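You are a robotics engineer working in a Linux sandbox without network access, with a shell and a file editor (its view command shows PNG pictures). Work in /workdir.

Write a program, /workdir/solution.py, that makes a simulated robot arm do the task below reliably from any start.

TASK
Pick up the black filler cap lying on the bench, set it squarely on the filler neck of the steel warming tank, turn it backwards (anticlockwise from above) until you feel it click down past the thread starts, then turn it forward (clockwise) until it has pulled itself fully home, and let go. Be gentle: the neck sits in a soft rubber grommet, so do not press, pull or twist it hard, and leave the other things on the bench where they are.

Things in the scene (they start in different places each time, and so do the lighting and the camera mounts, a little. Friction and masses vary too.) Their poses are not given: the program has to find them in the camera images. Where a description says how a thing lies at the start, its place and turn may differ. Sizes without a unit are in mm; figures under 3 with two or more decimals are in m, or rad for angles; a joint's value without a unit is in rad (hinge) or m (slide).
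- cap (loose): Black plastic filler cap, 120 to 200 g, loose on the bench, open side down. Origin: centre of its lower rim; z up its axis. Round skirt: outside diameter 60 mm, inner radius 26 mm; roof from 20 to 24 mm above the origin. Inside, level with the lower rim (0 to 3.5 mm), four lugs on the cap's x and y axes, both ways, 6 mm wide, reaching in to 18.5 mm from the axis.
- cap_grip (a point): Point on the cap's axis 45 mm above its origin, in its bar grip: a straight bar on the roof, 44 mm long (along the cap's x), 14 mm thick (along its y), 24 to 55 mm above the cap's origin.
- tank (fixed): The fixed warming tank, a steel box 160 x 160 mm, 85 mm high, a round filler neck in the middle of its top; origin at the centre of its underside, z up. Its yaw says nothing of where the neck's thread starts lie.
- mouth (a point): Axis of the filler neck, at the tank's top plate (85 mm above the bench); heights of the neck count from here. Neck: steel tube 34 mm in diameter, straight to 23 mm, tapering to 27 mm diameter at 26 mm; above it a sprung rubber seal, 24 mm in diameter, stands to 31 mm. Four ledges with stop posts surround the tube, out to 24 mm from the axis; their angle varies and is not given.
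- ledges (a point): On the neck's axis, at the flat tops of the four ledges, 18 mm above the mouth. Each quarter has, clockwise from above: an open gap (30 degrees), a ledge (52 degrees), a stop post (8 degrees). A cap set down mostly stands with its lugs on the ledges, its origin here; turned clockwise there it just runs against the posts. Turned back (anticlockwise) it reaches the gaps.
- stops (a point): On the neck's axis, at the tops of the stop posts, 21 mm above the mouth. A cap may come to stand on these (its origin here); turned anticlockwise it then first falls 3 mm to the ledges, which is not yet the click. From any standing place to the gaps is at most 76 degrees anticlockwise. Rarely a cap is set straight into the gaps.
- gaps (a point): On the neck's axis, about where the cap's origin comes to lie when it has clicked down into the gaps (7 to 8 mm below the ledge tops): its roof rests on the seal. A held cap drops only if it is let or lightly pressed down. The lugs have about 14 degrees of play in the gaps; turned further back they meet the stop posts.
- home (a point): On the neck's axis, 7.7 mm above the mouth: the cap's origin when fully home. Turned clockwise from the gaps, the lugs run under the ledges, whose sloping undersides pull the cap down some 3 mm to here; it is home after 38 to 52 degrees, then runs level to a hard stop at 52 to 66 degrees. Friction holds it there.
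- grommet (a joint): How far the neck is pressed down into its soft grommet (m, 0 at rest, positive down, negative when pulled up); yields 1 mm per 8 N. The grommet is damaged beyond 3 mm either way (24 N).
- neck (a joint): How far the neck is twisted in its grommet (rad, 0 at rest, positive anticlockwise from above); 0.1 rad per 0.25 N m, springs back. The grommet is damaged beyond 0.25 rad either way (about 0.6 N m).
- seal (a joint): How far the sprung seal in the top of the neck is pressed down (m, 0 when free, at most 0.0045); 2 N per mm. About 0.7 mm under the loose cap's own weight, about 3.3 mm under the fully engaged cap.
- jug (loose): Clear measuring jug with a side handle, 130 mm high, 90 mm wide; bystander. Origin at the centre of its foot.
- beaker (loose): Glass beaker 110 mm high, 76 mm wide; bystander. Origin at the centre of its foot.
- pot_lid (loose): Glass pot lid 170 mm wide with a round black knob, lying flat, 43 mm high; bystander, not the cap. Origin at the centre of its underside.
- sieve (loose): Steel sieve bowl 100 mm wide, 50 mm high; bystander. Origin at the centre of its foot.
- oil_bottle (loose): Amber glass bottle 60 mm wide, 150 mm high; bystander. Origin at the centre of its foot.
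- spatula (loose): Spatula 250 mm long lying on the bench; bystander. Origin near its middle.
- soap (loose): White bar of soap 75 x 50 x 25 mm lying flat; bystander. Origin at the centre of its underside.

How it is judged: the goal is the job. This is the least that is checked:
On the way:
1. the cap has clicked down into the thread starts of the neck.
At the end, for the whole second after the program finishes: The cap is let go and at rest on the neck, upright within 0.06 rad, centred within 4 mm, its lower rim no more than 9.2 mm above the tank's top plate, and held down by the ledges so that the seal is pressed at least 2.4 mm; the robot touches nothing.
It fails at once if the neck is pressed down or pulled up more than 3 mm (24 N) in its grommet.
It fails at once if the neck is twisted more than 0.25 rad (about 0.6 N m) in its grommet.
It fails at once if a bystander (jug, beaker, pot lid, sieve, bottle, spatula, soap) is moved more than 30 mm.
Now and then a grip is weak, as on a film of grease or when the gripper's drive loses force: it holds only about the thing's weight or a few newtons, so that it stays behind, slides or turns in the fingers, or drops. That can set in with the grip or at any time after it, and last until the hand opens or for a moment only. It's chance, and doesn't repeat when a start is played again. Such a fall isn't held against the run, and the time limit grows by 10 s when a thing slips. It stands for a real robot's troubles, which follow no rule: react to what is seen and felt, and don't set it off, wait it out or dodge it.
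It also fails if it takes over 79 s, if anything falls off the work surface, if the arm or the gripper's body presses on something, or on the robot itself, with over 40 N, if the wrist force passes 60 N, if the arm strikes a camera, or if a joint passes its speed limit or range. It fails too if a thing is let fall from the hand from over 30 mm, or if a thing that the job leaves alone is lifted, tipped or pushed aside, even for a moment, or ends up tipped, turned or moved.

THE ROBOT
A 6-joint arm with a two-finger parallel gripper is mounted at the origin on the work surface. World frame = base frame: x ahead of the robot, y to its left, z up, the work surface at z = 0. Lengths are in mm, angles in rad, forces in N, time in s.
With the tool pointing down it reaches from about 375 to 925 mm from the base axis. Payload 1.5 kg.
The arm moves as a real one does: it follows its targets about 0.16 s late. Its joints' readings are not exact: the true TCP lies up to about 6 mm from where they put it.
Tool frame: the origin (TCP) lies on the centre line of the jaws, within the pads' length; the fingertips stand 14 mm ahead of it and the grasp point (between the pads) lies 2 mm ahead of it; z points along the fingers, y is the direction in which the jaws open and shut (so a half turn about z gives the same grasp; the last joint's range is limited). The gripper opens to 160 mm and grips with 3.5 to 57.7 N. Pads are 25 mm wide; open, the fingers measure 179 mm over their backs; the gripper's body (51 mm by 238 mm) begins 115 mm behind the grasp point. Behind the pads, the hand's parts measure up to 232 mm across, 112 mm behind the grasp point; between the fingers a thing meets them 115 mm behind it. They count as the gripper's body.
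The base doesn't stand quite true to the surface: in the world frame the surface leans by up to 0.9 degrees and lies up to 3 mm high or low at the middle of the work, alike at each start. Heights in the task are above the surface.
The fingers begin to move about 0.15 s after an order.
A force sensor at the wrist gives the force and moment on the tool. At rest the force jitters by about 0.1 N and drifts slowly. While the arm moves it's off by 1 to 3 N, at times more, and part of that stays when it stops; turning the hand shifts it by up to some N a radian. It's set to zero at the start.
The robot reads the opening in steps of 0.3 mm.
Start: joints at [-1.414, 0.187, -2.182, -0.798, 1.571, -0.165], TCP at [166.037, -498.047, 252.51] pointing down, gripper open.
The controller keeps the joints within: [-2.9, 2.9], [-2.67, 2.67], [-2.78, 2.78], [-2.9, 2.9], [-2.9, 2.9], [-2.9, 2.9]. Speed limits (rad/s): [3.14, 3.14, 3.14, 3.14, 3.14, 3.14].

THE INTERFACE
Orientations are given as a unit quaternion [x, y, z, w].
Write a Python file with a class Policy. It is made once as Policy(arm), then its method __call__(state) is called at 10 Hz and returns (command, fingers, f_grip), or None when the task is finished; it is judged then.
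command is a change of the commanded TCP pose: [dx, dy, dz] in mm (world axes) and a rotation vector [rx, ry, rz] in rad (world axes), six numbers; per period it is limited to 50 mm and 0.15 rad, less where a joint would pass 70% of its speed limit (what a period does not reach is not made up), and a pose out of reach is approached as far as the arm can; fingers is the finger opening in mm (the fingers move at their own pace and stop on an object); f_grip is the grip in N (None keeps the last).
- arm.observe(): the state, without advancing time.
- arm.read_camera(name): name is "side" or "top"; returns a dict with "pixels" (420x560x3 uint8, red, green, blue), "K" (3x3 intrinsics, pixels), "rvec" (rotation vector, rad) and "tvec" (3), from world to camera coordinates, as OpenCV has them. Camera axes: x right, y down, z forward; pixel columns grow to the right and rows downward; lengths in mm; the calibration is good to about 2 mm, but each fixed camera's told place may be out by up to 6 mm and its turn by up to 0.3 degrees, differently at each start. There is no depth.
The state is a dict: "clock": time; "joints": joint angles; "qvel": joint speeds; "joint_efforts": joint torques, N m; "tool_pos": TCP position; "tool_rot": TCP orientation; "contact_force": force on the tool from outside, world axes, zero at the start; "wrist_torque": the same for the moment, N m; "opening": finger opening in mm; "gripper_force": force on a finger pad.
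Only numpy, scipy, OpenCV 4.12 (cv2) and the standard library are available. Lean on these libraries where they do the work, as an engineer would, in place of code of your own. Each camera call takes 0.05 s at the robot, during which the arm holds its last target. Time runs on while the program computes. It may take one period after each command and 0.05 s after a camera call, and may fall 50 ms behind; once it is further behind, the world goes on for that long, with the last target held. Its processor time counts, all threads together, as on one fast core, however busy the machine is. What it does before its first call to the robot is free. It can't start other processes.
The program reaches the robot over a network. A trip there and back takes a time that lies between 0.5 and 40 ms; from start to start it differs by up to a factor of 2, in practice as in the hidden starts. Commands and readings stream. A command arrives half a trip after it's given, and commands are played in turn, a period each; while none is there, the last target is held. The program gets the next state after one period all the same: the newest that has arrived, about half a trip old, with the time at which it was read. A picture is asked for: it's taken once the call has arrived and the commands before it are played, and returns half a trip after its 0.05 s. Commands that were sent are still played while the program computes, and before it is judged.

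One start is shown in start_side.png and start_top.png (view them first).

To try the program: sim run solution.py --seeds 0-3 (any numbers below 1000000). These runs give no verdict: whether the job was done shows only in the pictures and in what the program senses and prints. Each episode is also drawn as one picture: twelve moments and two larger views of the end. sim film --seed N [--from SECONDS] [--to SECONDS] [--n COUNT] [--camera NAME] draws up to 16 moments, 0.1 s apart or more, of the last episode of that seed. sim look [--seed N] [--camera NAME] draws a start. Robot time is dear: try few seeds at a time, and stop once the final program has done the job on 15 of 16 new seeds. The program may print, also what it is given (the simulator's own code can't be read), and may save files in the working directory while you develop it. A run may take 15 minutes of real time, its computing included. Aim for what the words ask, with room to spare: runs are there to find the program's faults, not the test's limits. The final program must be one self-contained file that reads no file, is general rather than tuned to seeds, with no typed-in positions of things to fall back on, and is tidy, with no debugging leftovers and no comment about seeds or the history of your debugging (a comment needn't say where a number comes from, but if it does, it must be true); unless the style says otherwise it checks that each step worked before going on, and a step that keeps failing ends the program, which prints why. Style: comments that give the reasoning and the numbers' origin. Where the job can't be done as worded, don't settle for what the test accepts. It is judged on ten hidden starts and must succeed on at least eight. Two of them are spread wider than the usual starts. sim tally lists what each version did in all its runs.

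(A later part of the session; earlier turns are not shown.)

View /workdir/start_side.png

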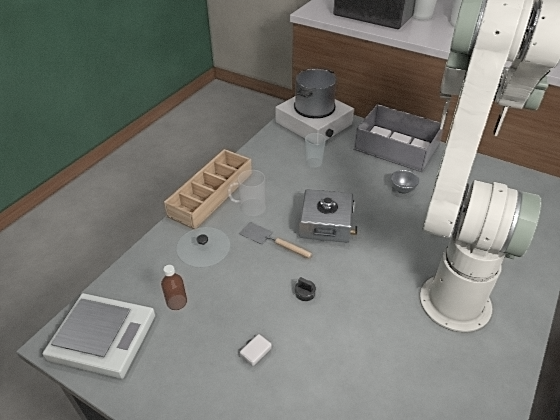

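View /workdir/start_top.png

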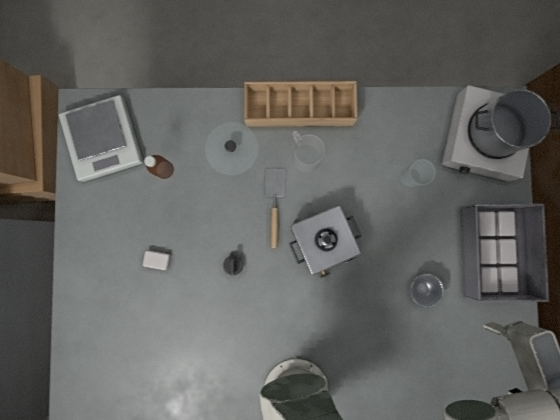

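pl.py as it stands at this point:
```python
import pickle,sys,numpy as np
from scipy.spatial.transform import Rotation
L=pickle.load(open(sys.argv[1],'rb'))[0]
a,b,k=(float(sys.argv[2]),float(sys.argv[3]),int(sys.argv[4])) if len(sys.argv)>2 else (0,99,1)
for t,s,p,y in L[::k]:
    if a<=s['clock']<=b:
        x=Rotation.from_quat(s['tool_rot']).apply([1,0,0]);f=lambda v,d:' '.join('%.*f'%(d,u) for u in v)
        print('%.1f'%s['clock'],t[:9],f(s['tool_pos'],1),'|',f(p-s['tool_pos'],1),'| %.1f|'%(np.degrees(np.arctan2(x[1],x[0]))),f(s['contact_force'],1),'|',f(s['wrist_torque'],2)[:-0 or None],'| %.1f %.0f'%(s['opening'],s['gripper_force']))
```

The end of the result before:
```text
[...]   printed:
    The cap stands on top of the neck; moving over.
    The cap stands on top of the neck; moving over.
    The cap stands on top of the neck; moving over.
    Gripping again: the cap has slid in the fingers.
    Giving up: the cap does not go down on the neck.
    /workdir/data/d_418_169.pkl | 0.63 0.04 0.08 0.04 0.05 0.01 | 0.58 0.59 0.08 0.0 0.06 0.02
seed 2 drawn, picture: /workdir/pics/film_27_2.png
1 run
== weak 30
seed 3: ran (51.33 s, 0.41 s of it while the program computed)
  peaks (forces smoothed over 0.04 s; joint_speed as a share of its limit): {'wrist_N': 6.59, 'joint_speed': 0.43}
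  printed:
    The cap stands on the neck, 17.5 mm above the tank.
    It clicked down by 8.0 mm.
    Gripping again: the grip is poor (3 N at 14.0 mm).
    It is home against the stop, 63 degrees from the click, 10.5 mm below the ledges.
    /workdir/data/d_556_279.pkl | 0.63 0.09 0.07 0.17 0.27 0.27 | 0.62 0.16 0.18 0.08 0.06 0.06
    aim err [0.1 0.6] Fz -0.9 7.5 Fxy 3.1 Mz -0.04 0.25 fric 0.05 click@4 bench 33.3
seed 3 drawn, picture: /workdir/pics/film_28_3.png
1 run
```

```bash
cd /workdir; python3 pl.py data/d_531_160.pkl 21 56 3; echo; python3 pl.py data/d_418_169.pkl 27 55 3
```

View /workdir/pics/film_26_0.png

```text
21.2 take_bar 471.1 287.9 42.1 | 0.5 0.2 -0.5 | 32.9| 0.1 -0.3 0.2 | -0.01 0.01 0.01 | 29.9 0
21.5 take_bar 471.1 288.0 40.7 | 0.5 0.1 -0.5 | 32.9| 0.2 0.2 0.0 | 0.00 0.00 0.01 | 29.9 0
21.8 take_bar 471.1 288.0 39.4 | 0.5 0.1 -0.5 | 32.9| -0.0 -0.0 0.1 | -0.00 0.00 0.00 | 29.9 0
22.1 take_bar 471.1 288.0 38.0 | 0.5 0.1 -0.5 | 32.9| 0.1 -0.0 0.3 | -0.00 0.00 -0.00 | 29.9 0
22.4 take_bar 471.1 288.0 36.7 | 0.5 0.1 -0.5 | 32.9| 0.1 0.1 0.0 | -0.00 0.00 0.01 | 29.9 0
22.7 take_bar 471.1 288.0 35.3 | 0.5 0.1 -0.5 | 32.9| 0.0 0.1 0.2 | 0.00 0.01 0.01 | 29.9 0
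23.0 take_bar 471.1 288.0 34.0 | 0.5 0.1 -0.5 | 32.9| -0.0 0.1 0.2 | -0.00 0.00 -0.02 | 29.9 0
23.3 take_bar 471.1 288.0 32.6 | 0.5 0.1 -0.5 | 32.9| -0.2 -0.0 0.3 | 0.00 0.00 -0.00 | 29.9 0
23.6 take_bar 471.7 288.2 32.5 | -0.1 -0.1 0.8 | 32.9| -1.0 -0.4 4.6 | -0.18 0.22 -0.00 | 29.9 2
23.9 close 471.4 288.1 32.6 | 0.2 0.0 0.7 | 32.9| 0.5 0.3 1.0 | 0.04 -0.15 0.02 | 29.9 1
24.2 pick 471.1 288.3 32.6 | 0.4 -0.1 5.6 | 32.9| 0.5 0.4 0.4 | 0.01 -0.12 0.02 | 14.0 35
24.5 pick 468.9 287.2 44.3 | 2.6 0.9 55.9 | 32.9| 0.2 -0.5 -2.8 | 0.02 -0.02 -0.01 | 14.0 35
24.8 pick 469.2 287.4 112.6 | 2.4 0.7 63.5 | 32.9| -0.1 -0.9 -2.3 | 0.01 0.03 0.00 | 14.0 35
25.1 pick 470.2 287.9 182.2 | 1.4 0.3 12.8 | 32.9| 0.3 0.2 -1.3 | -0.03 0.02 0.00 | 14.0 35
25.4 travel 469.3 287.3 193.0 | 8.9 -10.1 2.0 | 32.9| -0.2 0.3 -1.9 | 0.00 0.06 0.00 | 14.0 35
25.7 travel 481.8 269.1 193.9 | 25.5 -48.1 1.1 | 29.6| -1.4 0.5 -1.3 | 0.09 0.05 -0.01 | 14.0 35
26.0 travel 513.2 205.5 194.1 | 26.9 -80.8 0.9 | 19.4| 0.1 1.6 -1.2 | 0.09 0.02 0.00 | 14.0 35
26.3 travel 543.9 104.9 194.1 | 11.5 -95.1 0.9 | 4.1| -0.1 -1.3 -1.3 | 0.02 -0.04 0.03 | 14.0 35
26.6 travel 555.0 -9.3 194.1 | -6.2 -82.8 0.9 | -12.5| 1.1 -0.7 -2.4 | -0.05 -0.02 0.01 | 14.0 35
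26.9 travel 545.8 -105.6 194.0 | -10.6 -48.7 1.0 | -26.5| -0.2 -1.9 -1.8 | -0.10 0.00 0.01 | 14.0 35
27.2 set_on_ne 533.2 -159.1 194.0 | -1.5 -7.6 -2.7 | -34.4| 0.3 -1.0 -1.4 | -0.12 0.05 0.02 | 14.0 35
27.5 set_on_ne 532.7 -166.6 186.5 | -1.1 -0.0 -17.0 | -35.6| -0.0 -0.7 -0.2 | -0.01 -0.01 0.03 | 14.0 35
27.8 tare 530.8 -166.3 168.5 | 0.8 -0.3 1.0 | -35.7| 0.1 -0.6 -1.7 | -0.00 0.03 0.02 | 14.0 35
28.1 tare 531.3 -166.8 169.1 | 0.3 0.2 0.5 | -35.7| 0.3 -0.6 -1.7 | 0.01 0.03 0.01 | 14.0 35
28.4 lower 531.2 -166.8 169.0 | 0.4 0.2 -0.2 | -35.7| 0.0 -0.0 -0.0 | 0.00 0.01 0.00 | 14.0 35
28.7 lower 531.3 -166.9 168.0 | 0.4 0.2 -1.6 | -35.7| 0.0 0.2 -0.2 | 0.00 0.00 0.01 | 14.0 35
29.0 lower 531.2 -166.8 165.4 | 0.5 0.2 -1.3 | -35.7| 0.3 0.1 -0.3 | 0.00 -0.01 0.01 | 14.0 35
29.3 lower 531.2 -166.8 163.0 | 0.5 0.2 -1.3 | -35.7| -0.3 -0.0 -0.2 | 0.01 0.01 0.01 | 14.0 35
29.6 lower 531.2 -166.8 160.6 | 0.5 0.2 -1.3 | -35.7| 0.0 -0.1 -0.2 | 0.00 0.01 -0.00 | 14.0 35
29.9 lower 531.2 -166.8 158.3 | 0.5 0.2 -1.3 | -35.7| -0.1 -0.1 -0.0 | -0.00 -0.01 -0.00 | 14.0 35
30.2 lower 531.2 -166.8 156.0 | 0.5 0.2 -1.3 | -35.7| 0.3 -0.0 -0.2 | 0.00 -0.01 0.01 | 14.0 35
30.5 lower 531.2 -166.8 153.6 | 0.5 0.2 -1.3 | -35.7| -0.0 0.2 -0.1 | -0.00 0.00 0.01 | 14.0 35
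30.8 lower 531.2 -166.8 151.3 | 0.5 0.2 -1.3 | -35.7| -0.3 0.0 0.2 | -0.00 -0.00 -0.00 | 14.0 35
31.1 lower 531.2 -166.8 149.0 | 0.5 0.2 -1.3 | -35.7| 0.1 0.7 0.1 | 0.00 0.01 -0.00 | 14.0 35
31.4 lower 531.4 -166.9 146.9 | 0.3 0.3 -0.8 | -35.7| -0.1 0.1 0.9 | 0.03 0.06 0.01 | 14.0 35
31.7 lower 531.4 -167.0 145.7 | 0.2 0.3 -0.0 | -35.7| 0.0 0.3 1.9 | 0.01 0.03 -0.01 | 14.0 36
32.0 lower 530.8 -166.6 144.4 | 0.7 0.1 -0.2 | -35.7| -0.1 0.1 -0.0 | 0.05 0.13 0.00 | 14.0 36
32.3 lower 531.3 -166.9 143.6 | 0.1 0.4 -0.5 | -35.7| -0.3 -0.1 1.4 | 0.03 0.09 0.02 | 14.0 35
32.6 lower 531.6 -167.1 143.1 | -0.1 0.5 -0.1 | -35.7| -0.1 -0.4 3.4 | -0.05 -0.02 0.01 | 14.0 36
32.9 lower 531.5 -167.1 142.9 | 0.0 0.4 0.2 | -35.7| 0.1 -0.3 4.5 | -0.07 -0.09 0.00 | 14.0 37
33.2 mend_seat 531.5 -167.0 142.8 | 0.1 0.2 1.5 | -35.7| 0.4 -0.6 4.9 | -0.11 -0.16 0.00 | 14.0 37
33.5 is_blocke 529.1 -165.7 141.8 | 2.8 -0.7 3.5 | -35.7| 0.1 0.9 -0.3 | 0.20 -0.13 0.00 | 14.0 36
33.8 is_blocke 530.5 -166.8 143.8 | 2.1 1.3 1.5 | -35.8| -0.0 -0.3 -0.3 | -0.00 -0.00 0.01 | 14.0 35
34.1 is_blocke 532.0 -165.5 144.5 | 1.3 1.1 0.8 | -35.7| -0.1 -0.3 0.1 | 0.00 -0.01 0.01 | 14.0 35
34.4 is_blocke 533.1 -164.5 145.0 | 1.0 1.0 0.3 | -35.7| -0.1 -0.2 0.0 | 0.01 -0.00 0.02 | 14.0 35
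34.7 is_blocke 533.9 -163.6 145.2 | -0.9 -1.4 0.2 | -35.7| 0.1 0.0 -0.1 | 0.01 -0.02 0.01 | 14.0 35
35.0 mend_seat 532.1 -165.5 144.3 | -0.6 -1.5 5.5 | -35.6| -0.3 -0.4 -0.3 | -0.04 0.01 0.01 | 14.0 35
35.3 mend_seat 531.9 -166.8 148.8 | 4.4 3.2 1.0 | -35.8| -0.5 -0.4 -0.0 | -0.06 0.01 -0.00 | 14.0 35
35.6 lower 535.6 -164.0 149.3 | 0.7 0.5 -1.0 | -35.7| 0.0 -0.0 -0.0 | 0.01 0.01 0.02 | 14.0 35
35.9 lower 536.0 -164.0 147.3 | 0.3 0.4 -1.1 | -35.7| -0.5 -0.2 0.1 | 0.04 0.08 0.00 | 14.0 35
36.2 lower 536.3 -164.0 145.8 | -0.0 0.5 -0.3 | -35.7| -0.4 -0.1 1.9 | -0.03 0.09 0.01 | 14.0 35
36.5 lower 535.4 -163.4 144.5 | 0.8 -0.1 0.4 | -35.7| -0.5 0.0 0.1 | 0.03 0.05 0.02 | 14.0 36
36.8 lower 535.5 -163.5 143.8 | 0.5 0.0 -0.3 | -35.7| -0.8 0.2 0.7 | 0.08 0.17 0.00 | 14.0 35
37.1 lower 536.0 -163.7 143.1 | 0.0 0.3 -0.2 | -35.7| -0.4 -0.1 2.0 | 0.03 0.06 0.00 | 14.0 36
37.4 lower 536.1 -163.8 142.7 | -0.0 0.4 -0.0 | -35.7| 0.1 -0.2 3.4 | -0.02 -0.05 -0.01 | 14.0 36
37.7 lower 536.0 -163.8 142.5 | 0.1 0.3 0.2 | -35.7| 0.4 -0.4 3.5 | -0.04 -0.12 -0.01 | 14.0 36
38.0 mend_seat 536.0 -163.8 142.4 | 0.0 -0.0 2.5 | -35.7| 0.4 -0.3 4.1 | -0.07 -0.17 -0.02 | 14.0 36
38.3 is_blocke 534.2 -163.0 142.5 | 2.6 0.2 2.4 | -35.7| 0.0 -0.3 0.2 | -0.04 -0.05 0.01 | 14.0 36
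38.6 is_blocke 535.8 -162.9 143.8 | 1.6 1.0 1.2 | -35.7| 0.0 -0.1 -0.0 | -0.01 -0.01 -0.00 | 14.0 36
38.9 is_blocke 537.0 -162.0 144.4 | 1.1 1.0 0.6 | -35.7| 0.0 -0.1 -0.3 | 0.00 -0.01 0.01 | 14.0 36
39.2 is_blocke 537.9 -161.0 144.7 | 0.9 1.1 0.3 | -35.7| -0.3 0.1 -0.3 | 0.01 -0.00 0.01 | 14.0 36
39.5 is_blocke 538.6 -160.2 144.7 | -2.5 -3.7 0.3 | -35.7| -0.3 -0.0 0.5 | -0.02 -0.01 -0.01 | 14.0 36
39.8 mend_seat 535.7 -163.2 145.0 | 0.3 2.4 4.5 | -35.7| -0.0 0.2 -0.1 | -0.02 -0.00 -0.00 | 14.0 36
40.1 mend_seat 535.7 -160.3 149.1 | 0.2 2.4 0.4 | -35.7| 0.3 0.3 0.2 | 0.04 -0.00 0.01 | 14.0 36
40.4 lower 535.4 -158.1 148.6 | 0.6 0.3 -1.5 | -35.7| -0.2 -0.2 0.2 | 0.01 0.00 0.01 | 14.0 36
40.7 lower 535.2 -158.3 146.2 | 0.7 0.4 -0.4 | -35.7| -0.1 -0.7 0.4 | -0.13 0.03 0.01 | 14.0 35
41.0 lower 535.3 -158.3 144.9 | 0.4 0.3 -0.5 | -35.7| -0.8 -0.4 0.6 | -0.16 0.12 -0.00 | 14.0 35
41.3 lower 535.6 -158.4 144.2 | -0.2 0.3 0.0 | -35.7| -1.5 -0.4 3.7 | -0.15 0.41 -0.01 | 14.0 36
41.6 lower 535.4 -158.3 144.1 | -0.2 -0.1 0.3 | -35.6| -0.8 -1.1 4.3 | -0.33 0.23 0.01 | 14.0 36
41.9 lower 535.3 -158.4 144.0 | -0.2 -0.2 0.6 | -35.7| -0.6 -0.8 5.1 | -0.19 0.10 0.01 | 14.0 36
42.2 lower 535.1 -158.4 144.0 | 0.1 -0.3 1.1 | -35.7| 0.5 0.0 5.1 | -0.05 -0.12 0.01 | 14.0 36
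42.5 lower 534.5 -158.4 144.0 | 1.0 -0.2 1.2 | -35.7| 0.7 0.2 3.7 | 0.02 -0.17 0.01 | 14.0 36
42.8 lower 534.4 -158.5 144.0 | 1.2 -0.1 1.1 | -35.7| 0.6 0.0 3.4 | 0.08 -0.14 0.02 | 14.0 36
43.1 is_blocke 533.9 -159.3 143.9 | 0.8 1.1 2.7 | -35.7| -0.6 -1.0 0.8 | -0.23 0.03 -0.00 | 14.0 36
43.4 is_blocke 534.3 -158.7 145.9 | 1.1 1.4 0.7 | -35.7| -0.1 0.1 -0.1 | 0.02 -0.02 0.00 | 14.0 36
43.7 is_blocke 534.5 -157.7 145.8 | 1.6 1.5 0.7 | -35.7| -0.1 -0.9 -0.1 | -0.17 0.03 0.02 | 14.0 35
44.0 is_blocke 534.9 -157.2 146.0 | -0.4 -1.3 0.6 | -35.7| -1.6 -2.2 -0.3 | -0.64 0.45 0.01 | 14.0 35
44.3 is_blocke 534.6 -157.7 145.8 | -0.8 -1.8 0.7 | -35.6| -0.8 -1.0 0.1 | -0.23 0.18 0.01 | 14.0 35
44.6 is_blocke 533.4 -159.1 145.6 | -0.4 -1.4 0.9 | -35.7| 0.3 0.3 0.4 | -0.00 -0.02 -0.01 | 14.0 35
44.9 is_blocke 532.5 -160.7 145.9 | -0.2 -0.8 0.7 | -35.7| 0.3 -0.0 -0.0 | -0.01 -0.01 -0.00 | 14.0 35
45.2 is_blocke 531.8 -161.8 145.9 | -0.1 -0.7 0.6 | -35.7| -0.1 0.1 -0.4 | -0.01 -0.02 -0.00 | 14.0 35
45.5 is_blocke 531.1 -162.7 145.9 | 3.4 4.2 0.6 | -35.7| 0.1 -0.2 0.2 | -0.02 0.01 0.02 | 14.0 35
45.8 mend_seat 533.3 -159.3 146.8 | 0.7 -2.2 4.2 | -35.7| 0.1 0.2 -0.5 | 0.01 0.00 0.01 | 14.0 35
46.1 mend_seat 533.4 -162.5 150.4 | 0.1 -1.9 0.7 | -35.6| 0.2 -0.6 -0.4 | -0.04 0.00 -0.00 | 14.0 35
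46.4 lower 533.0 -164.5 150.4 | 0.4 0.0 -1.6 | -35.7| 0.0 0.1 0.4 | 0.01 -0.01 0.01 | 14.0 35
46.7 lower 533.4 -164.9 148.1 | 0.0 0.4 -1.7 | -35.7| 0.1 -0.5 0.2 | -0.00 -0.00 0.00 | 14.0 35
47.0 lower 533.0 -164.7 145.6 | 0.4 0.2 -0.6 | -35.7| -0.0 -0.2 0.0 | -0.00 -0.00 0.01 | 14.0 35
47.3 lower 533.0 -164.7 144.2 | 0.5 0.2 -0.6 | -35.7| -0.3 -0.3 0.3 | 0.00 -0.00 -0.01 | 14.0 35
47.6 lower 533.0 -164.7 142.7 | 0.4 0.2 -0.5 | -35.7| -0.4 0.3 0.3 | 0.02 0.05 0.01 | 14.0 35
47.9 lower 532.9 -164.6 141.5 | 0.4 0.2 -0.1 | -35.7| -0.8 0.3 1.1 | 0.07 0.10 -0.00 | 14.0 35
48.2 lower 532.9 -164.6 140.6 | 0.4 0.2 -0.4 | -35.7| -0.3 0.2 0.8 | 0.07 0.10 -0.01 | 14.0 35
48.5 lower 532.8 -164.6 139.4 | 0.2 0.3 -0.2 | -35.7| -0.3 0.5 1.7 | 0.08 0.14 0.00 | 14.0 35
48.8 lower 533.0 -164.7 139.1 | -0.1 0.5 0.1 | -35.7| -1.0 0.2 4.0 | 0.09 0.20 0.01 | 14.0 36
49.1 lower 532.9 -164.7 139.0 | 0.0 0.5 0.3 | -35.7| -0.0 -0.2 3.9 | -0.03 -0.08 0.00 | 14.0 35
49.4 turn_back 532.8 -164.6 139.0 | 0.2 0.4 0.5 | -34.8| 0.2 -0.2 4.3 | -0.04 -0.07 -0.00 | 14.0 35
49.7 turn_back 531.7 -164.2 138.0 | 1.1 -0.0 1.4 | -31.1| -1.0 -0.2 2.8 | 0.00 0.19 -0.02 | 14.0 35
50.0 turn_back 531.8 -164.1 138.0 | 0.8 -0.1 1.0 | -27.2| -0.8 0.2 1.9 | 0.05 0.21 -0.03 | 14.0 35
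50.3 turn_back 531.9 -164.1 138.1 | 0.5 -0.0 0.3 | -24.2| -1.2 0.7 1.2 | 0.14 0.29 -0.02 | 14.0 35
50.6 turn_back 532.0 -164.1 138.0 | 0.0 0.2 0.1 | -24.0| -1.4 1.1 2.5 | 0.19 0.37 -0.02 | 14.0 35
50.9 turn_back 531.9 -164.3 137.8 | -0.1 0.5 0.1 | -22.0| -1.0 0.5 2.8 | 0.09 0.19 -0.02 | 14.0 35
51.2 turn_back 531.6 -163.9 137.4 | 0.3 0.2 0.4 | -18.1| -0.2 0.8 2.6 | 0.22 0.03 -0.02 | 14.0 35
51.5 turn_back 531.4 -163.6 137.0 | 0.5 0.3 0.6 | -14.2| -0.2 1.7 2.7 | 0.42 -0.02 -0.02 | 14.0 35
51.8 turn_back 531.3 -163.3 136.8 | 0.6 0.7 0.6 | -10.4| -0.3 3.0 2.5 | 0.68 -0.07 -0.04 | 14.0 35
52.1 turn_back 531.4 -162.9 136.6 | 0.7 0.7 0.4 | -6.4| 0.6 1.6 1.5 | 0.49 -0.15 -0.02 | 14.0 35
52.4 turn_back 531.5 -162.7 136.1 | 0.6 0.8 0.2 | -4.6| -0.2 1.2 2.1 | 0.37 0.00 -0.01 | 14.0 35
52.7 turn_back 530.9 -162.3 135.1 | 1.2 0.5 0.2 | -2.6| -0.5 1.3 0.1 | 0.19 0.07 -0.01 | 14.0 35
53.0 turn_back 531.4 -161.9 134.3 | 0.5 0.4 -0.4 | -1.9| -0.1 1.1 0.1 | 0.24 0.07 -0.03 | 14.0 35
53.3 turn_back 531.4 -161.8 133.1 | 0.5 0.4 -0.5 | -1.9| -0.1 0.9 0.3 | 0.16 0.05 -0.03 | 14.0 35
53.6 turn_back 531.4 -161.7 131.7 | 0.5 0.4 -0.5 | -1.9| -0.4 0.8 0.3 | 0.09 0.04 -0.03 | 14.0 35
53.9 turn_back 531.4 -161.6 130.4 | 0.5 0.3 -0.6 | -1.9| -0.1 0.5 -0.0 | 0.04 0.03 -0.02 | 14.0 35
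54.2 turn_back 531.4 -161.6 129.1 | 0.3 0.3 -0.5 | -1.9| -0.4 0.3 0.9 | 0.04 0.14 -0.01 | 14.0 35
54.5 turn_back 531.4 -161.6 128.1 | 0.1 0.4 0.1 | -1.9| -0.9 0.4 2.5 | 0.05 0.20 -0.02 | 14.0 35
54.8 turn_home 531.4 -161.6 127.8 | 0.1 0.3 0.2 | -2.0| -0.5 0.5 2.9 | -0.06 0.05 -0.02 | 14.0 35
55.1 turn_home 531.4 -161.4 127.6 | 0.2 0.1 0.3 | -5.7| 0.2 -0.1 3.2 | -0.02 -0.08 0.02 | 14.0 35
55.4 turn_home 531.4 -161.3 127.4 | 0.3 0.0 0.4 | -10.1| 0.2 0.6 3.1 | 0.02 -0.10 -0.00 | 14.0 35
55.7 turn_home 531.4 -161.3 127.3 | 0.4 0.0 0.6 | -14.7| 0.2 0.3 3.7 | 0.06 -0.14 -0.00 | 14.0 35

27.1 lower 416.7 -143.2 163.1 | 0.4 0.0 -1.5 | -15.7| -0.1 0.1 -0.3 | 0.00 -0.02 0.00 | 14.0 35
27.4 lower 417.0 -143.4 161.0 | 0.1 0.2 -1.1 | -15.7| -0.4 -0.0 1.6 | 0.01 -0.00 0.01 | 15.3 0
27.7 lower 417.4 -143.0 159.9 | -0.0 0.3 0.1 | -15.7| 0.6 2.1 4.1 | 0.45 -0.18 0.02 | 15.9 1
28.0 lower 417.0 -143.4 159.7 | 0.4 0.9 0.3 | -15.8| 0.5 1.4 4.0 | 0.30 -0.10 0.01 | 14.0 35
28.3 lower 417.0 -143.2 159.7 | 0.5 0.7 0.5 | -15.7| 0.4 0.2 4.0 | -0.00 -0.11 0.02 | 14.0 35
28.6 mend_seat 416.9 -143.0 159.6 | 0.0 -0.1 2.5 | -15.7| 1.4 -0.7 3.7 | -0.32 -0.35 0.04 | 14.0 35
28.9 is_blocke 415.9 -142.1 160.9 | 1.4 0.2 1.2 | -15.7| 1.0 -0.5 2.0 | -0.29 -0.22 0.03 | 14.0 35
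29.2 is_blocke 416.0 -142.0 161.1 | 1.6 1.3 1.0 | -15.8| -0.1 -1.6 1.8 | -0.36 0.06 -0.00 | 14.0 35
29.5 is_blocke 416.7 -140.5 161.3 | 1.2 0.9 0.9 | -15.7| -0.6 -0.9 1.6 | -0.27 0.11 -0.01 | 14.0 35
29.8 is_blocke 417.3 -139.3 161.4 | 0.9 0.8 0.7 | -15.7| -0.6 -0.7 1.1 | -0.23 0.13 -0.00 | 14.0 35
30.1 is_blocke 417.8 -138.2 161.6 | -0.9 -4.8 0.6 | -15.7| -0.4 -0.6 1.0 | -0.18 0.07 -0.00 | 14.0 35
30.4 mend_seat 416.6 -142.3 162.8 | -0.1 -3.8 3.8 | -15.7| -0.1 -0.1 -0.3 | -0.03 0.03 0.00 | 14.0 35
30.7 mend_seat 415.9 -147.5 166.3 | 0.2 -1.5 0.4 | -15.7| -0.1 -0.2 -0.2 | -0.04 0.03 0.00 | 14.0 35
31.0 lower 415.5 -149.0 165.7 | 0.5 -0.0 -1.4 | -15.7| -0.3 -0.2 -0.3 | 0.01 0.01 -0.00 | 14.0 35
31.3 lower 415.6 -149.1 163.3 | 0.3 0.1 -1.5 | -15.7| 0.3 -0.1 -0.1 | 0.00 0.01 0.00 | 14.0 35
31.6 lower 415.7 -149.1 161.1 | 0.1 0.2 -0.9 | -15.7| -0.4 0.5 1.7 | 0.11 0.17 -0.02 | 14.0 35
31.9 lower 415.7 -149.1 160.0 | -0.0 0.3 0.1 | -15.7| -0.5 1.2 3.5 | 0.11 0.16 -0.02 | 14.0 35
32.2 lower 415.6 -149.0 160.0 | 0.1 0.2 0.2 | -15.7| -0.0 0.4 3.6 | -0.00 -0.02 0.01 | 14.0 35
32.5 mend_seat 415.5 -149.0 159.9 | 0.1 0.1 1.4 | -15.7| 0.2 0.6 3.8 | -0.03 -0.06 0.00 | 14.0 35
32.8 is_blocke 414.7 -148.6 160.7 | 1.1 0.4 1.7 | -15.7| 1.0 -0.3 2.2 | -0.20 -0.34 0.03 | 14.0 35
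33.1 is_blocke 414.5 -148.5 161.4 | 1.6 1.4 1.0 | -15.8| 0.1 -0.7 1.3 | -0.20 -0.10 0.01 | 14.0 35
33.4 is_blocke 415.1 -147.0 161.5 | 1.4 1.1 0.9 | -15.8| -0.3 -0.6 0.9 | -0.21 0.10 -0.01 | 14.0 35
33.7 is_blocke 415.7 -145.6 161.6 | 1.0 0.8 0.8 | -15.7| -0.5 -0.9 1.0 | -0.19 0.08 -0.01 | 14.0 35
34.0 is_blocke 416.2 -144.5 161.7 | 0.0 -2.0 0.6 | -15.7| -0.1 -0.7 0.7 | -0.15 0.09 -0.01 | 14.0 35
34.3 mend_seat 415.8 -146.6 161.9 | -0.3 -2.4 5.0 | -15.7| 0.0 0.4 0.7 | 0.10 -0.01 -0.00 | 14.0 35
34.6 mend_seat 415.4 -150.9 166.6 | -0.4 -4.1 0.2 | -15.7| -0.2 0.5 0.0 | 0.00 -0.01 0.00 | 14.0 35
34.9 lower 414.6 -155.0 166.7 | 0.4 0.1 -1.4 | -15.7| -0.2 -0.1 -0.1 | 0.01 0.00 -0.00 | 14.0 35
35.2 lower 414.9 -155.2 164.6 | 0.0 0.3 -1.7 | -15.7| 0.3 0.2 -0.0 | -0.01 -0.01 0.00 | 14.0 35
35.5 lower 414.6 -155.0 162.0 | 0.3 0.1 -1.4 | -15.7| -0.4 0.4 0.5 | 0.03 0.04 0.00 | 14.0 35
35.8 lower 414.7 -155.1 160.3 | 0.0 0.3 -0.1 | -15.7| -0.3 0.6 2.9 | 0.10 0.17 0.00 | 14.0 35
36.1 lower 414.6 -155.0 160.0 | 0.1 0.2 0.1 | -15.7| 0.0 0.5 3.1 | 0.02 0.06 -0.01 | 14.0 35
36.4 lower 414.5 -155.0 159.8 | 0.3 0.1 0.3 | -15.7| 0.2 0.3 3.3 | -0.05 -0.05 0.01 | 14.0 35
36.7 mend_seat 414.5 -155.0 159.7 | 0.0 0.0 2.5 | -15.7| 0.2 0.1 3.6 | -0.02 -0.09 0.00 | 14.0 35
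37.0 is_blocke 413.4 -154.6 161.0 | 1.4 0.7 1.2 | -15.7| 1.1 -0.3 1.9 | -0.18 -0.30 0.03 | 14.0 35
37.3 is_blocke 413.6 -154.2 161.3 | 1.5 1.5 0.9 | -15.8| 0.2 -0.6 1.4 | -0.30 -0.01 0.01 | 14.0 35
37.6 is_blocke 414.2 -152.5 161.4 | 1.2 1.0 0.8 | -15.7| -0.2 -1.2 1.7 | -0.27 0.12 0.00 | 14.0 35
37.9 is_blocke 414.8 -151.2 161.5 | 0.9 0.9 0.7 | -15.7| -0.3 -1.2 1.4 | -0.24 0.09 -0.00 | 14.0 35
38.2 is_blocke 415.3 -150.2 161.6 | -0.9 -4.8 0.6 | -15.7| -0.3 -0.4 1.1 | -0.15 0.09 -0.00 | 14.0 35
38.5 mend_seat 414.1 -154.1 162.8 | -0.3 -3.8 3.9 | -15.7| 0.0 -0.0 -0.5 | -0.04 0.01 0.01 | 14.0 35
38.8 mend_seat 412.9 -159.3 166.3 | 0.0 -1.5 0.4 | -15.7| -0.2 -0.1 -0.7 | -0.04 0.03 -0.00 | 14.0 35
39.1 lower 412.5 -160.8 165.9 | 0.5 -0.0 -1.6 | -15.7| 0.1 0.5 -0.4 | 0.01 0.01 0.00 | 14.0 35
39.4 lower 412.6 -160.9 163.4 | 0.3 0.1 -1.5 | -15.7| 0.1 -0.1 -0.1 | 0.01 0.00 0.01 | 14.0 35
39.7 lower 412.5 -160.8 161.0 | 0.4 0.1 -1.5 | -15.7| 0.2 0.1 -0.3 | 0.01 -0.01 0.01 | 14.0 35
40.0 lower 412.5 -160.8 158.6 | 0.4 0.0 -1.4 | -15.7| -0.3 -0.0 0.1 | 0.00 -0.00 0.00 | 14.0 35
40.3 lower 412.6 -161.2 156.5 | 0.3 0.3 -1.1 | -15.7| -0.1 -0.3 1.0 | -0.17 0.07 0.01 | 14.0 35
40.6 lower 412.7 -161.8 155.4 | 0.1 0.4 -0.2 | -15.7| -0.4 -1.2 2.8 | -0.46 0.11 0.00 | 14.0 35
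40.9 lower 412.5 -161.9 155.0 | 0.2 0.1 0.1 | -15.7| -0.3 -1.5 3.6 | -0.60 0.10 0.00 | 14.0 35
41.2 lower 412.4 -162.2 154.8 | 0.3 -0.2 0.4 | -15.7| -0.4 -1.7 3.7 | -0.62 0.09 -0.01 | 14.0 35
41.5 lower 412.2 -162.5 154.7 | 0.4 -0.4 0.4 | -15.7| 0.1 -1.7 3.2 | -0.55 0.07 0.01 | 14.0 35
41.8 lower 411.8 -162.8 154.4 | 0.7 -0.6 0.6 | -15.7| -0.3 -1.6 2.9 | -0.57 0.03 0.00 | 14.0 35
42.1 lower 411.8 -163.2 154.2 | 0.7 -0.6 0.7 | -15.7| -0.6 -1.2 2.9 | -0.45 0.15 -0.01 | 14.0 35
42.4 lower 411.8 -163.4 154.0 | 0.5 -0.6 0.7 | -15.7| -0.5 -0.6 3.1 | -0.32 0.15 -0.01 | 14.0 35
42.7 lower 411.7 -163.7 154.0 | 0.5 -0.5 0.7 | -15.7| -0.3 -0.3 2.8 | -0.16 0.11 -0.00 | 14.0 35
43.0 lower 411.4 -164.0 153.6 | 0.8 -0.4 -0.6 | -15.7| -0.5 -0.6 0.2 | -0.18 0.11 -0.00 | 14.0 35
43.3 lower 412.1 -164.3 152.1 | 0.1 -0.0 -1.5 | -15.7| -0.2 -0.0 -0.1 | -0.03 -0.00 0.00 | 14.0 35
43.6 lower 411.9 -164.4 149.8 | 0.2 0.1 -0.9 | -15.7| -0.3 0.3 1.8 | 0.10 0.10 0.01 | 14.0 35
43.9 lower 412.6 -164.7 149.4 | -0.7 0.7 0.2 | -15.7| -0.9 0.8 7.4 | 0.29 0.21 0.01 | 13.7 35
44.2 lower 412.0 -164.5 149.5 | 0.0 0.5 0.6 | -15.7| 0.4 -0.3 4.1 | -0.00 -0.16 -0.00 | 13.7 35
44.5 is_blocke 410.4 -163.8 149.9 | 1.5 0.2 2.1 | -15.7| 0.3 -0.7 1.2 | -0.10 -0.08 -0.01 | 14.0 35
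44.8 is_blocke 410.3 -163.7 150.8 | 2.0 1.2 1.2 | -15.8| -0.2 -0.4 -0.1 | -0.16 0.07 -0.01 | 14.0 35
45.1 is_blocke 410.8 -163.3 151.2 | 0.9 -1.0 0.8 | -15.8| -1.4 -2.8 -0.6 | -0.88 0.39 -0.02 | 14.0 35
45.4 is_blocke 411.4 -163.8 151.4 | 0.0 -1.7 0.6 | -15.7| -1.2 -2.2 -0.1 | -0.66 0.37 -0.01 | 14.0 35
45.7 is_blocke 411.5 -164.4 151.5 | -0.4 -2.2 0.5 | -15.7| 0.2 0.1 -0.5 | 0.03 -0.01 0.01 | 14.0 35
46.0 is_blocke 410.8 -166.6 151.7 | -0.1 -1.2 0.3 | -15.7| -0.2 0.3 -0.0 | 0.01 -0.01 -0.00 | 14.0 35
46.3 is_blocke 410.6 -167.3 151.6 | 0.5 0.8 0.4 | -15.7| 0.5 1.7 -0.0 | 0.51 -0.10 0.01 | 13.7 35
46.6 mend_seat 410.7 -166.9 151.7 | 1.0 2.6 -2.2 | -15.8| -0.2 0.5 -0.5 | 0.10 -0.01 0.01 | 14.0 35
46.9 unwind 411.6 -165.6 149.6 | -0.0 1.2 -0.2 | -15.8| -0.5 -0.5 3.6 | -0.02 0.18 0.02 | 14.0 35
47.2 unwind 411.7 -165.1 149.5 | -0.3 0.6 0.3 | -15.7| -0.4 -0.9 4.7 | -0.17 0.03 -0.00 | 14.0 35
47.5 open 411.5 -164.5 149.4 | -0.0 -0.0 0.4 | -15.7| 0.3 -0.7 5.2 | -0.10 -0.18 -0.00 | 13.7 35
47.8 tare 409.8 -163.5 148.3 | 1.6 -1.0 3.1 | -15.7| -0.3 -0.1 1.2 | 0.03 0.02 0.01 | 29.9 0
48.1 tare 410.8 -164.2 150.8 | 0.6 -0.3 0.6 | -15.7| 0.2 -0.1 1.7 | 0.00 -0.00 0.00 | 29.9 0
48.4 tare 410.9 -164.4 150.8 | 0.5 -0.2 0.6 | -15.7| 0.2 0.1 1.8 | -0.01 0.00 0.01 | 29.9 0
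48.7 take_bar 411.0 -164.4 150.9 | 0.4 -0.1 -0.4 | -15.7| 0.0 0.0 -0.4 | 0.00 0.01 -0.00 | 29.9 0
49.0 take_bar 411.4 -164.7 150.1 | 0.0 0.2 -1.0 | -15.7| 0.0 0.1 -0.2 | 0.00 -0.00 -0.01 | 29.9 0
49.3 take_bar 411.1 -164.5 148.5 | 0.3 -0.0 -0.7 | -15.7| -0.1 -0.3 -0.3 | 0.00 -0.00 -0.00 | 29.9 0
49.6 take_bar 411.0 -164.6 147.1 | 0.4 0.0 -0.6 | -15.7| -0.2 0.0 -0.1 | 0.00 0.01 -0.00 | 29.9 0
49.9 take_bar 411.0 -164.6 145.7 | 0.5 0.0 -0.6 | -15.7| -0.1 0.0 -0.2 | -0.00 -0.00 0.00 | 29.9 0
50.2 take_bar 411.0 -164.6 144.3 | 0.5 0.0 -0.6 | -15.7| 0.1 -0.1 0.1 | -0.01 0.00 0.01 | 29.9 0
50.5 take_bar 411.0 -164.6 143.0 | 0.5 0.0 -0.6 | -15.7| -0.0 0.3 -0.0 | -0.00 -0.01 -0.00 | 29.9 0
50.8 take_bar 411.0 -164.6 141.6 | 0.5 0.0 -0.6 | -15.7| 0.1 -0.1 -0.1 | 0.01 0.00 0.00 | 29.9 0
51.1 take_bar 411.0 -164.6 140.3 | 0.5 0.0 -0.6 | -15.7| 0.1 0.4 0.1 | -0.01 -0.01 -0.01 | 29.9 0
51.4 take_bar 411.0 -164.6 138.9 | 0.5 0.0 -0.6 | -15.7| 0.1 -0.0 0.0 | -0.01 -0.01 -0.01 | 29.9 0
51.7 take_bar 411.0 -164.6 137.6 | 0.5 0.0 -0.6 | -15.7| -0.3 -0.1 0.3 | -0.00 0.00 -0.01 | 29.9 0
52.0 take_bar 411.0 -164.6 136.2 | 0.5 0.0 -0.6 | -15.7| -0.1 0.1 0.0 | -0.01 0.00 -0.01 | 29.9 0
52.3 take_bar 411.2 -164.7 135.2 | 0.2 0.2 0.8 | -15.7| -1.6 0.7 3.6 | 0.18 0.31 0.00 | 29.9 2
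52.6 take_bar 411.2 -164.8 135.3 | 0.2 0.2 0.7 | -15.7| 0.6 -0.6 1.5 | -0.13 -0.16 -0.01 | 29.9 1
52.9 close 410.8 -164.6 135.3 | 0.6 0.1 0.7 | -15.7| 0.1 -0.2 2.0 | 0.12 0.03 -0.01 | 25.8 1
```

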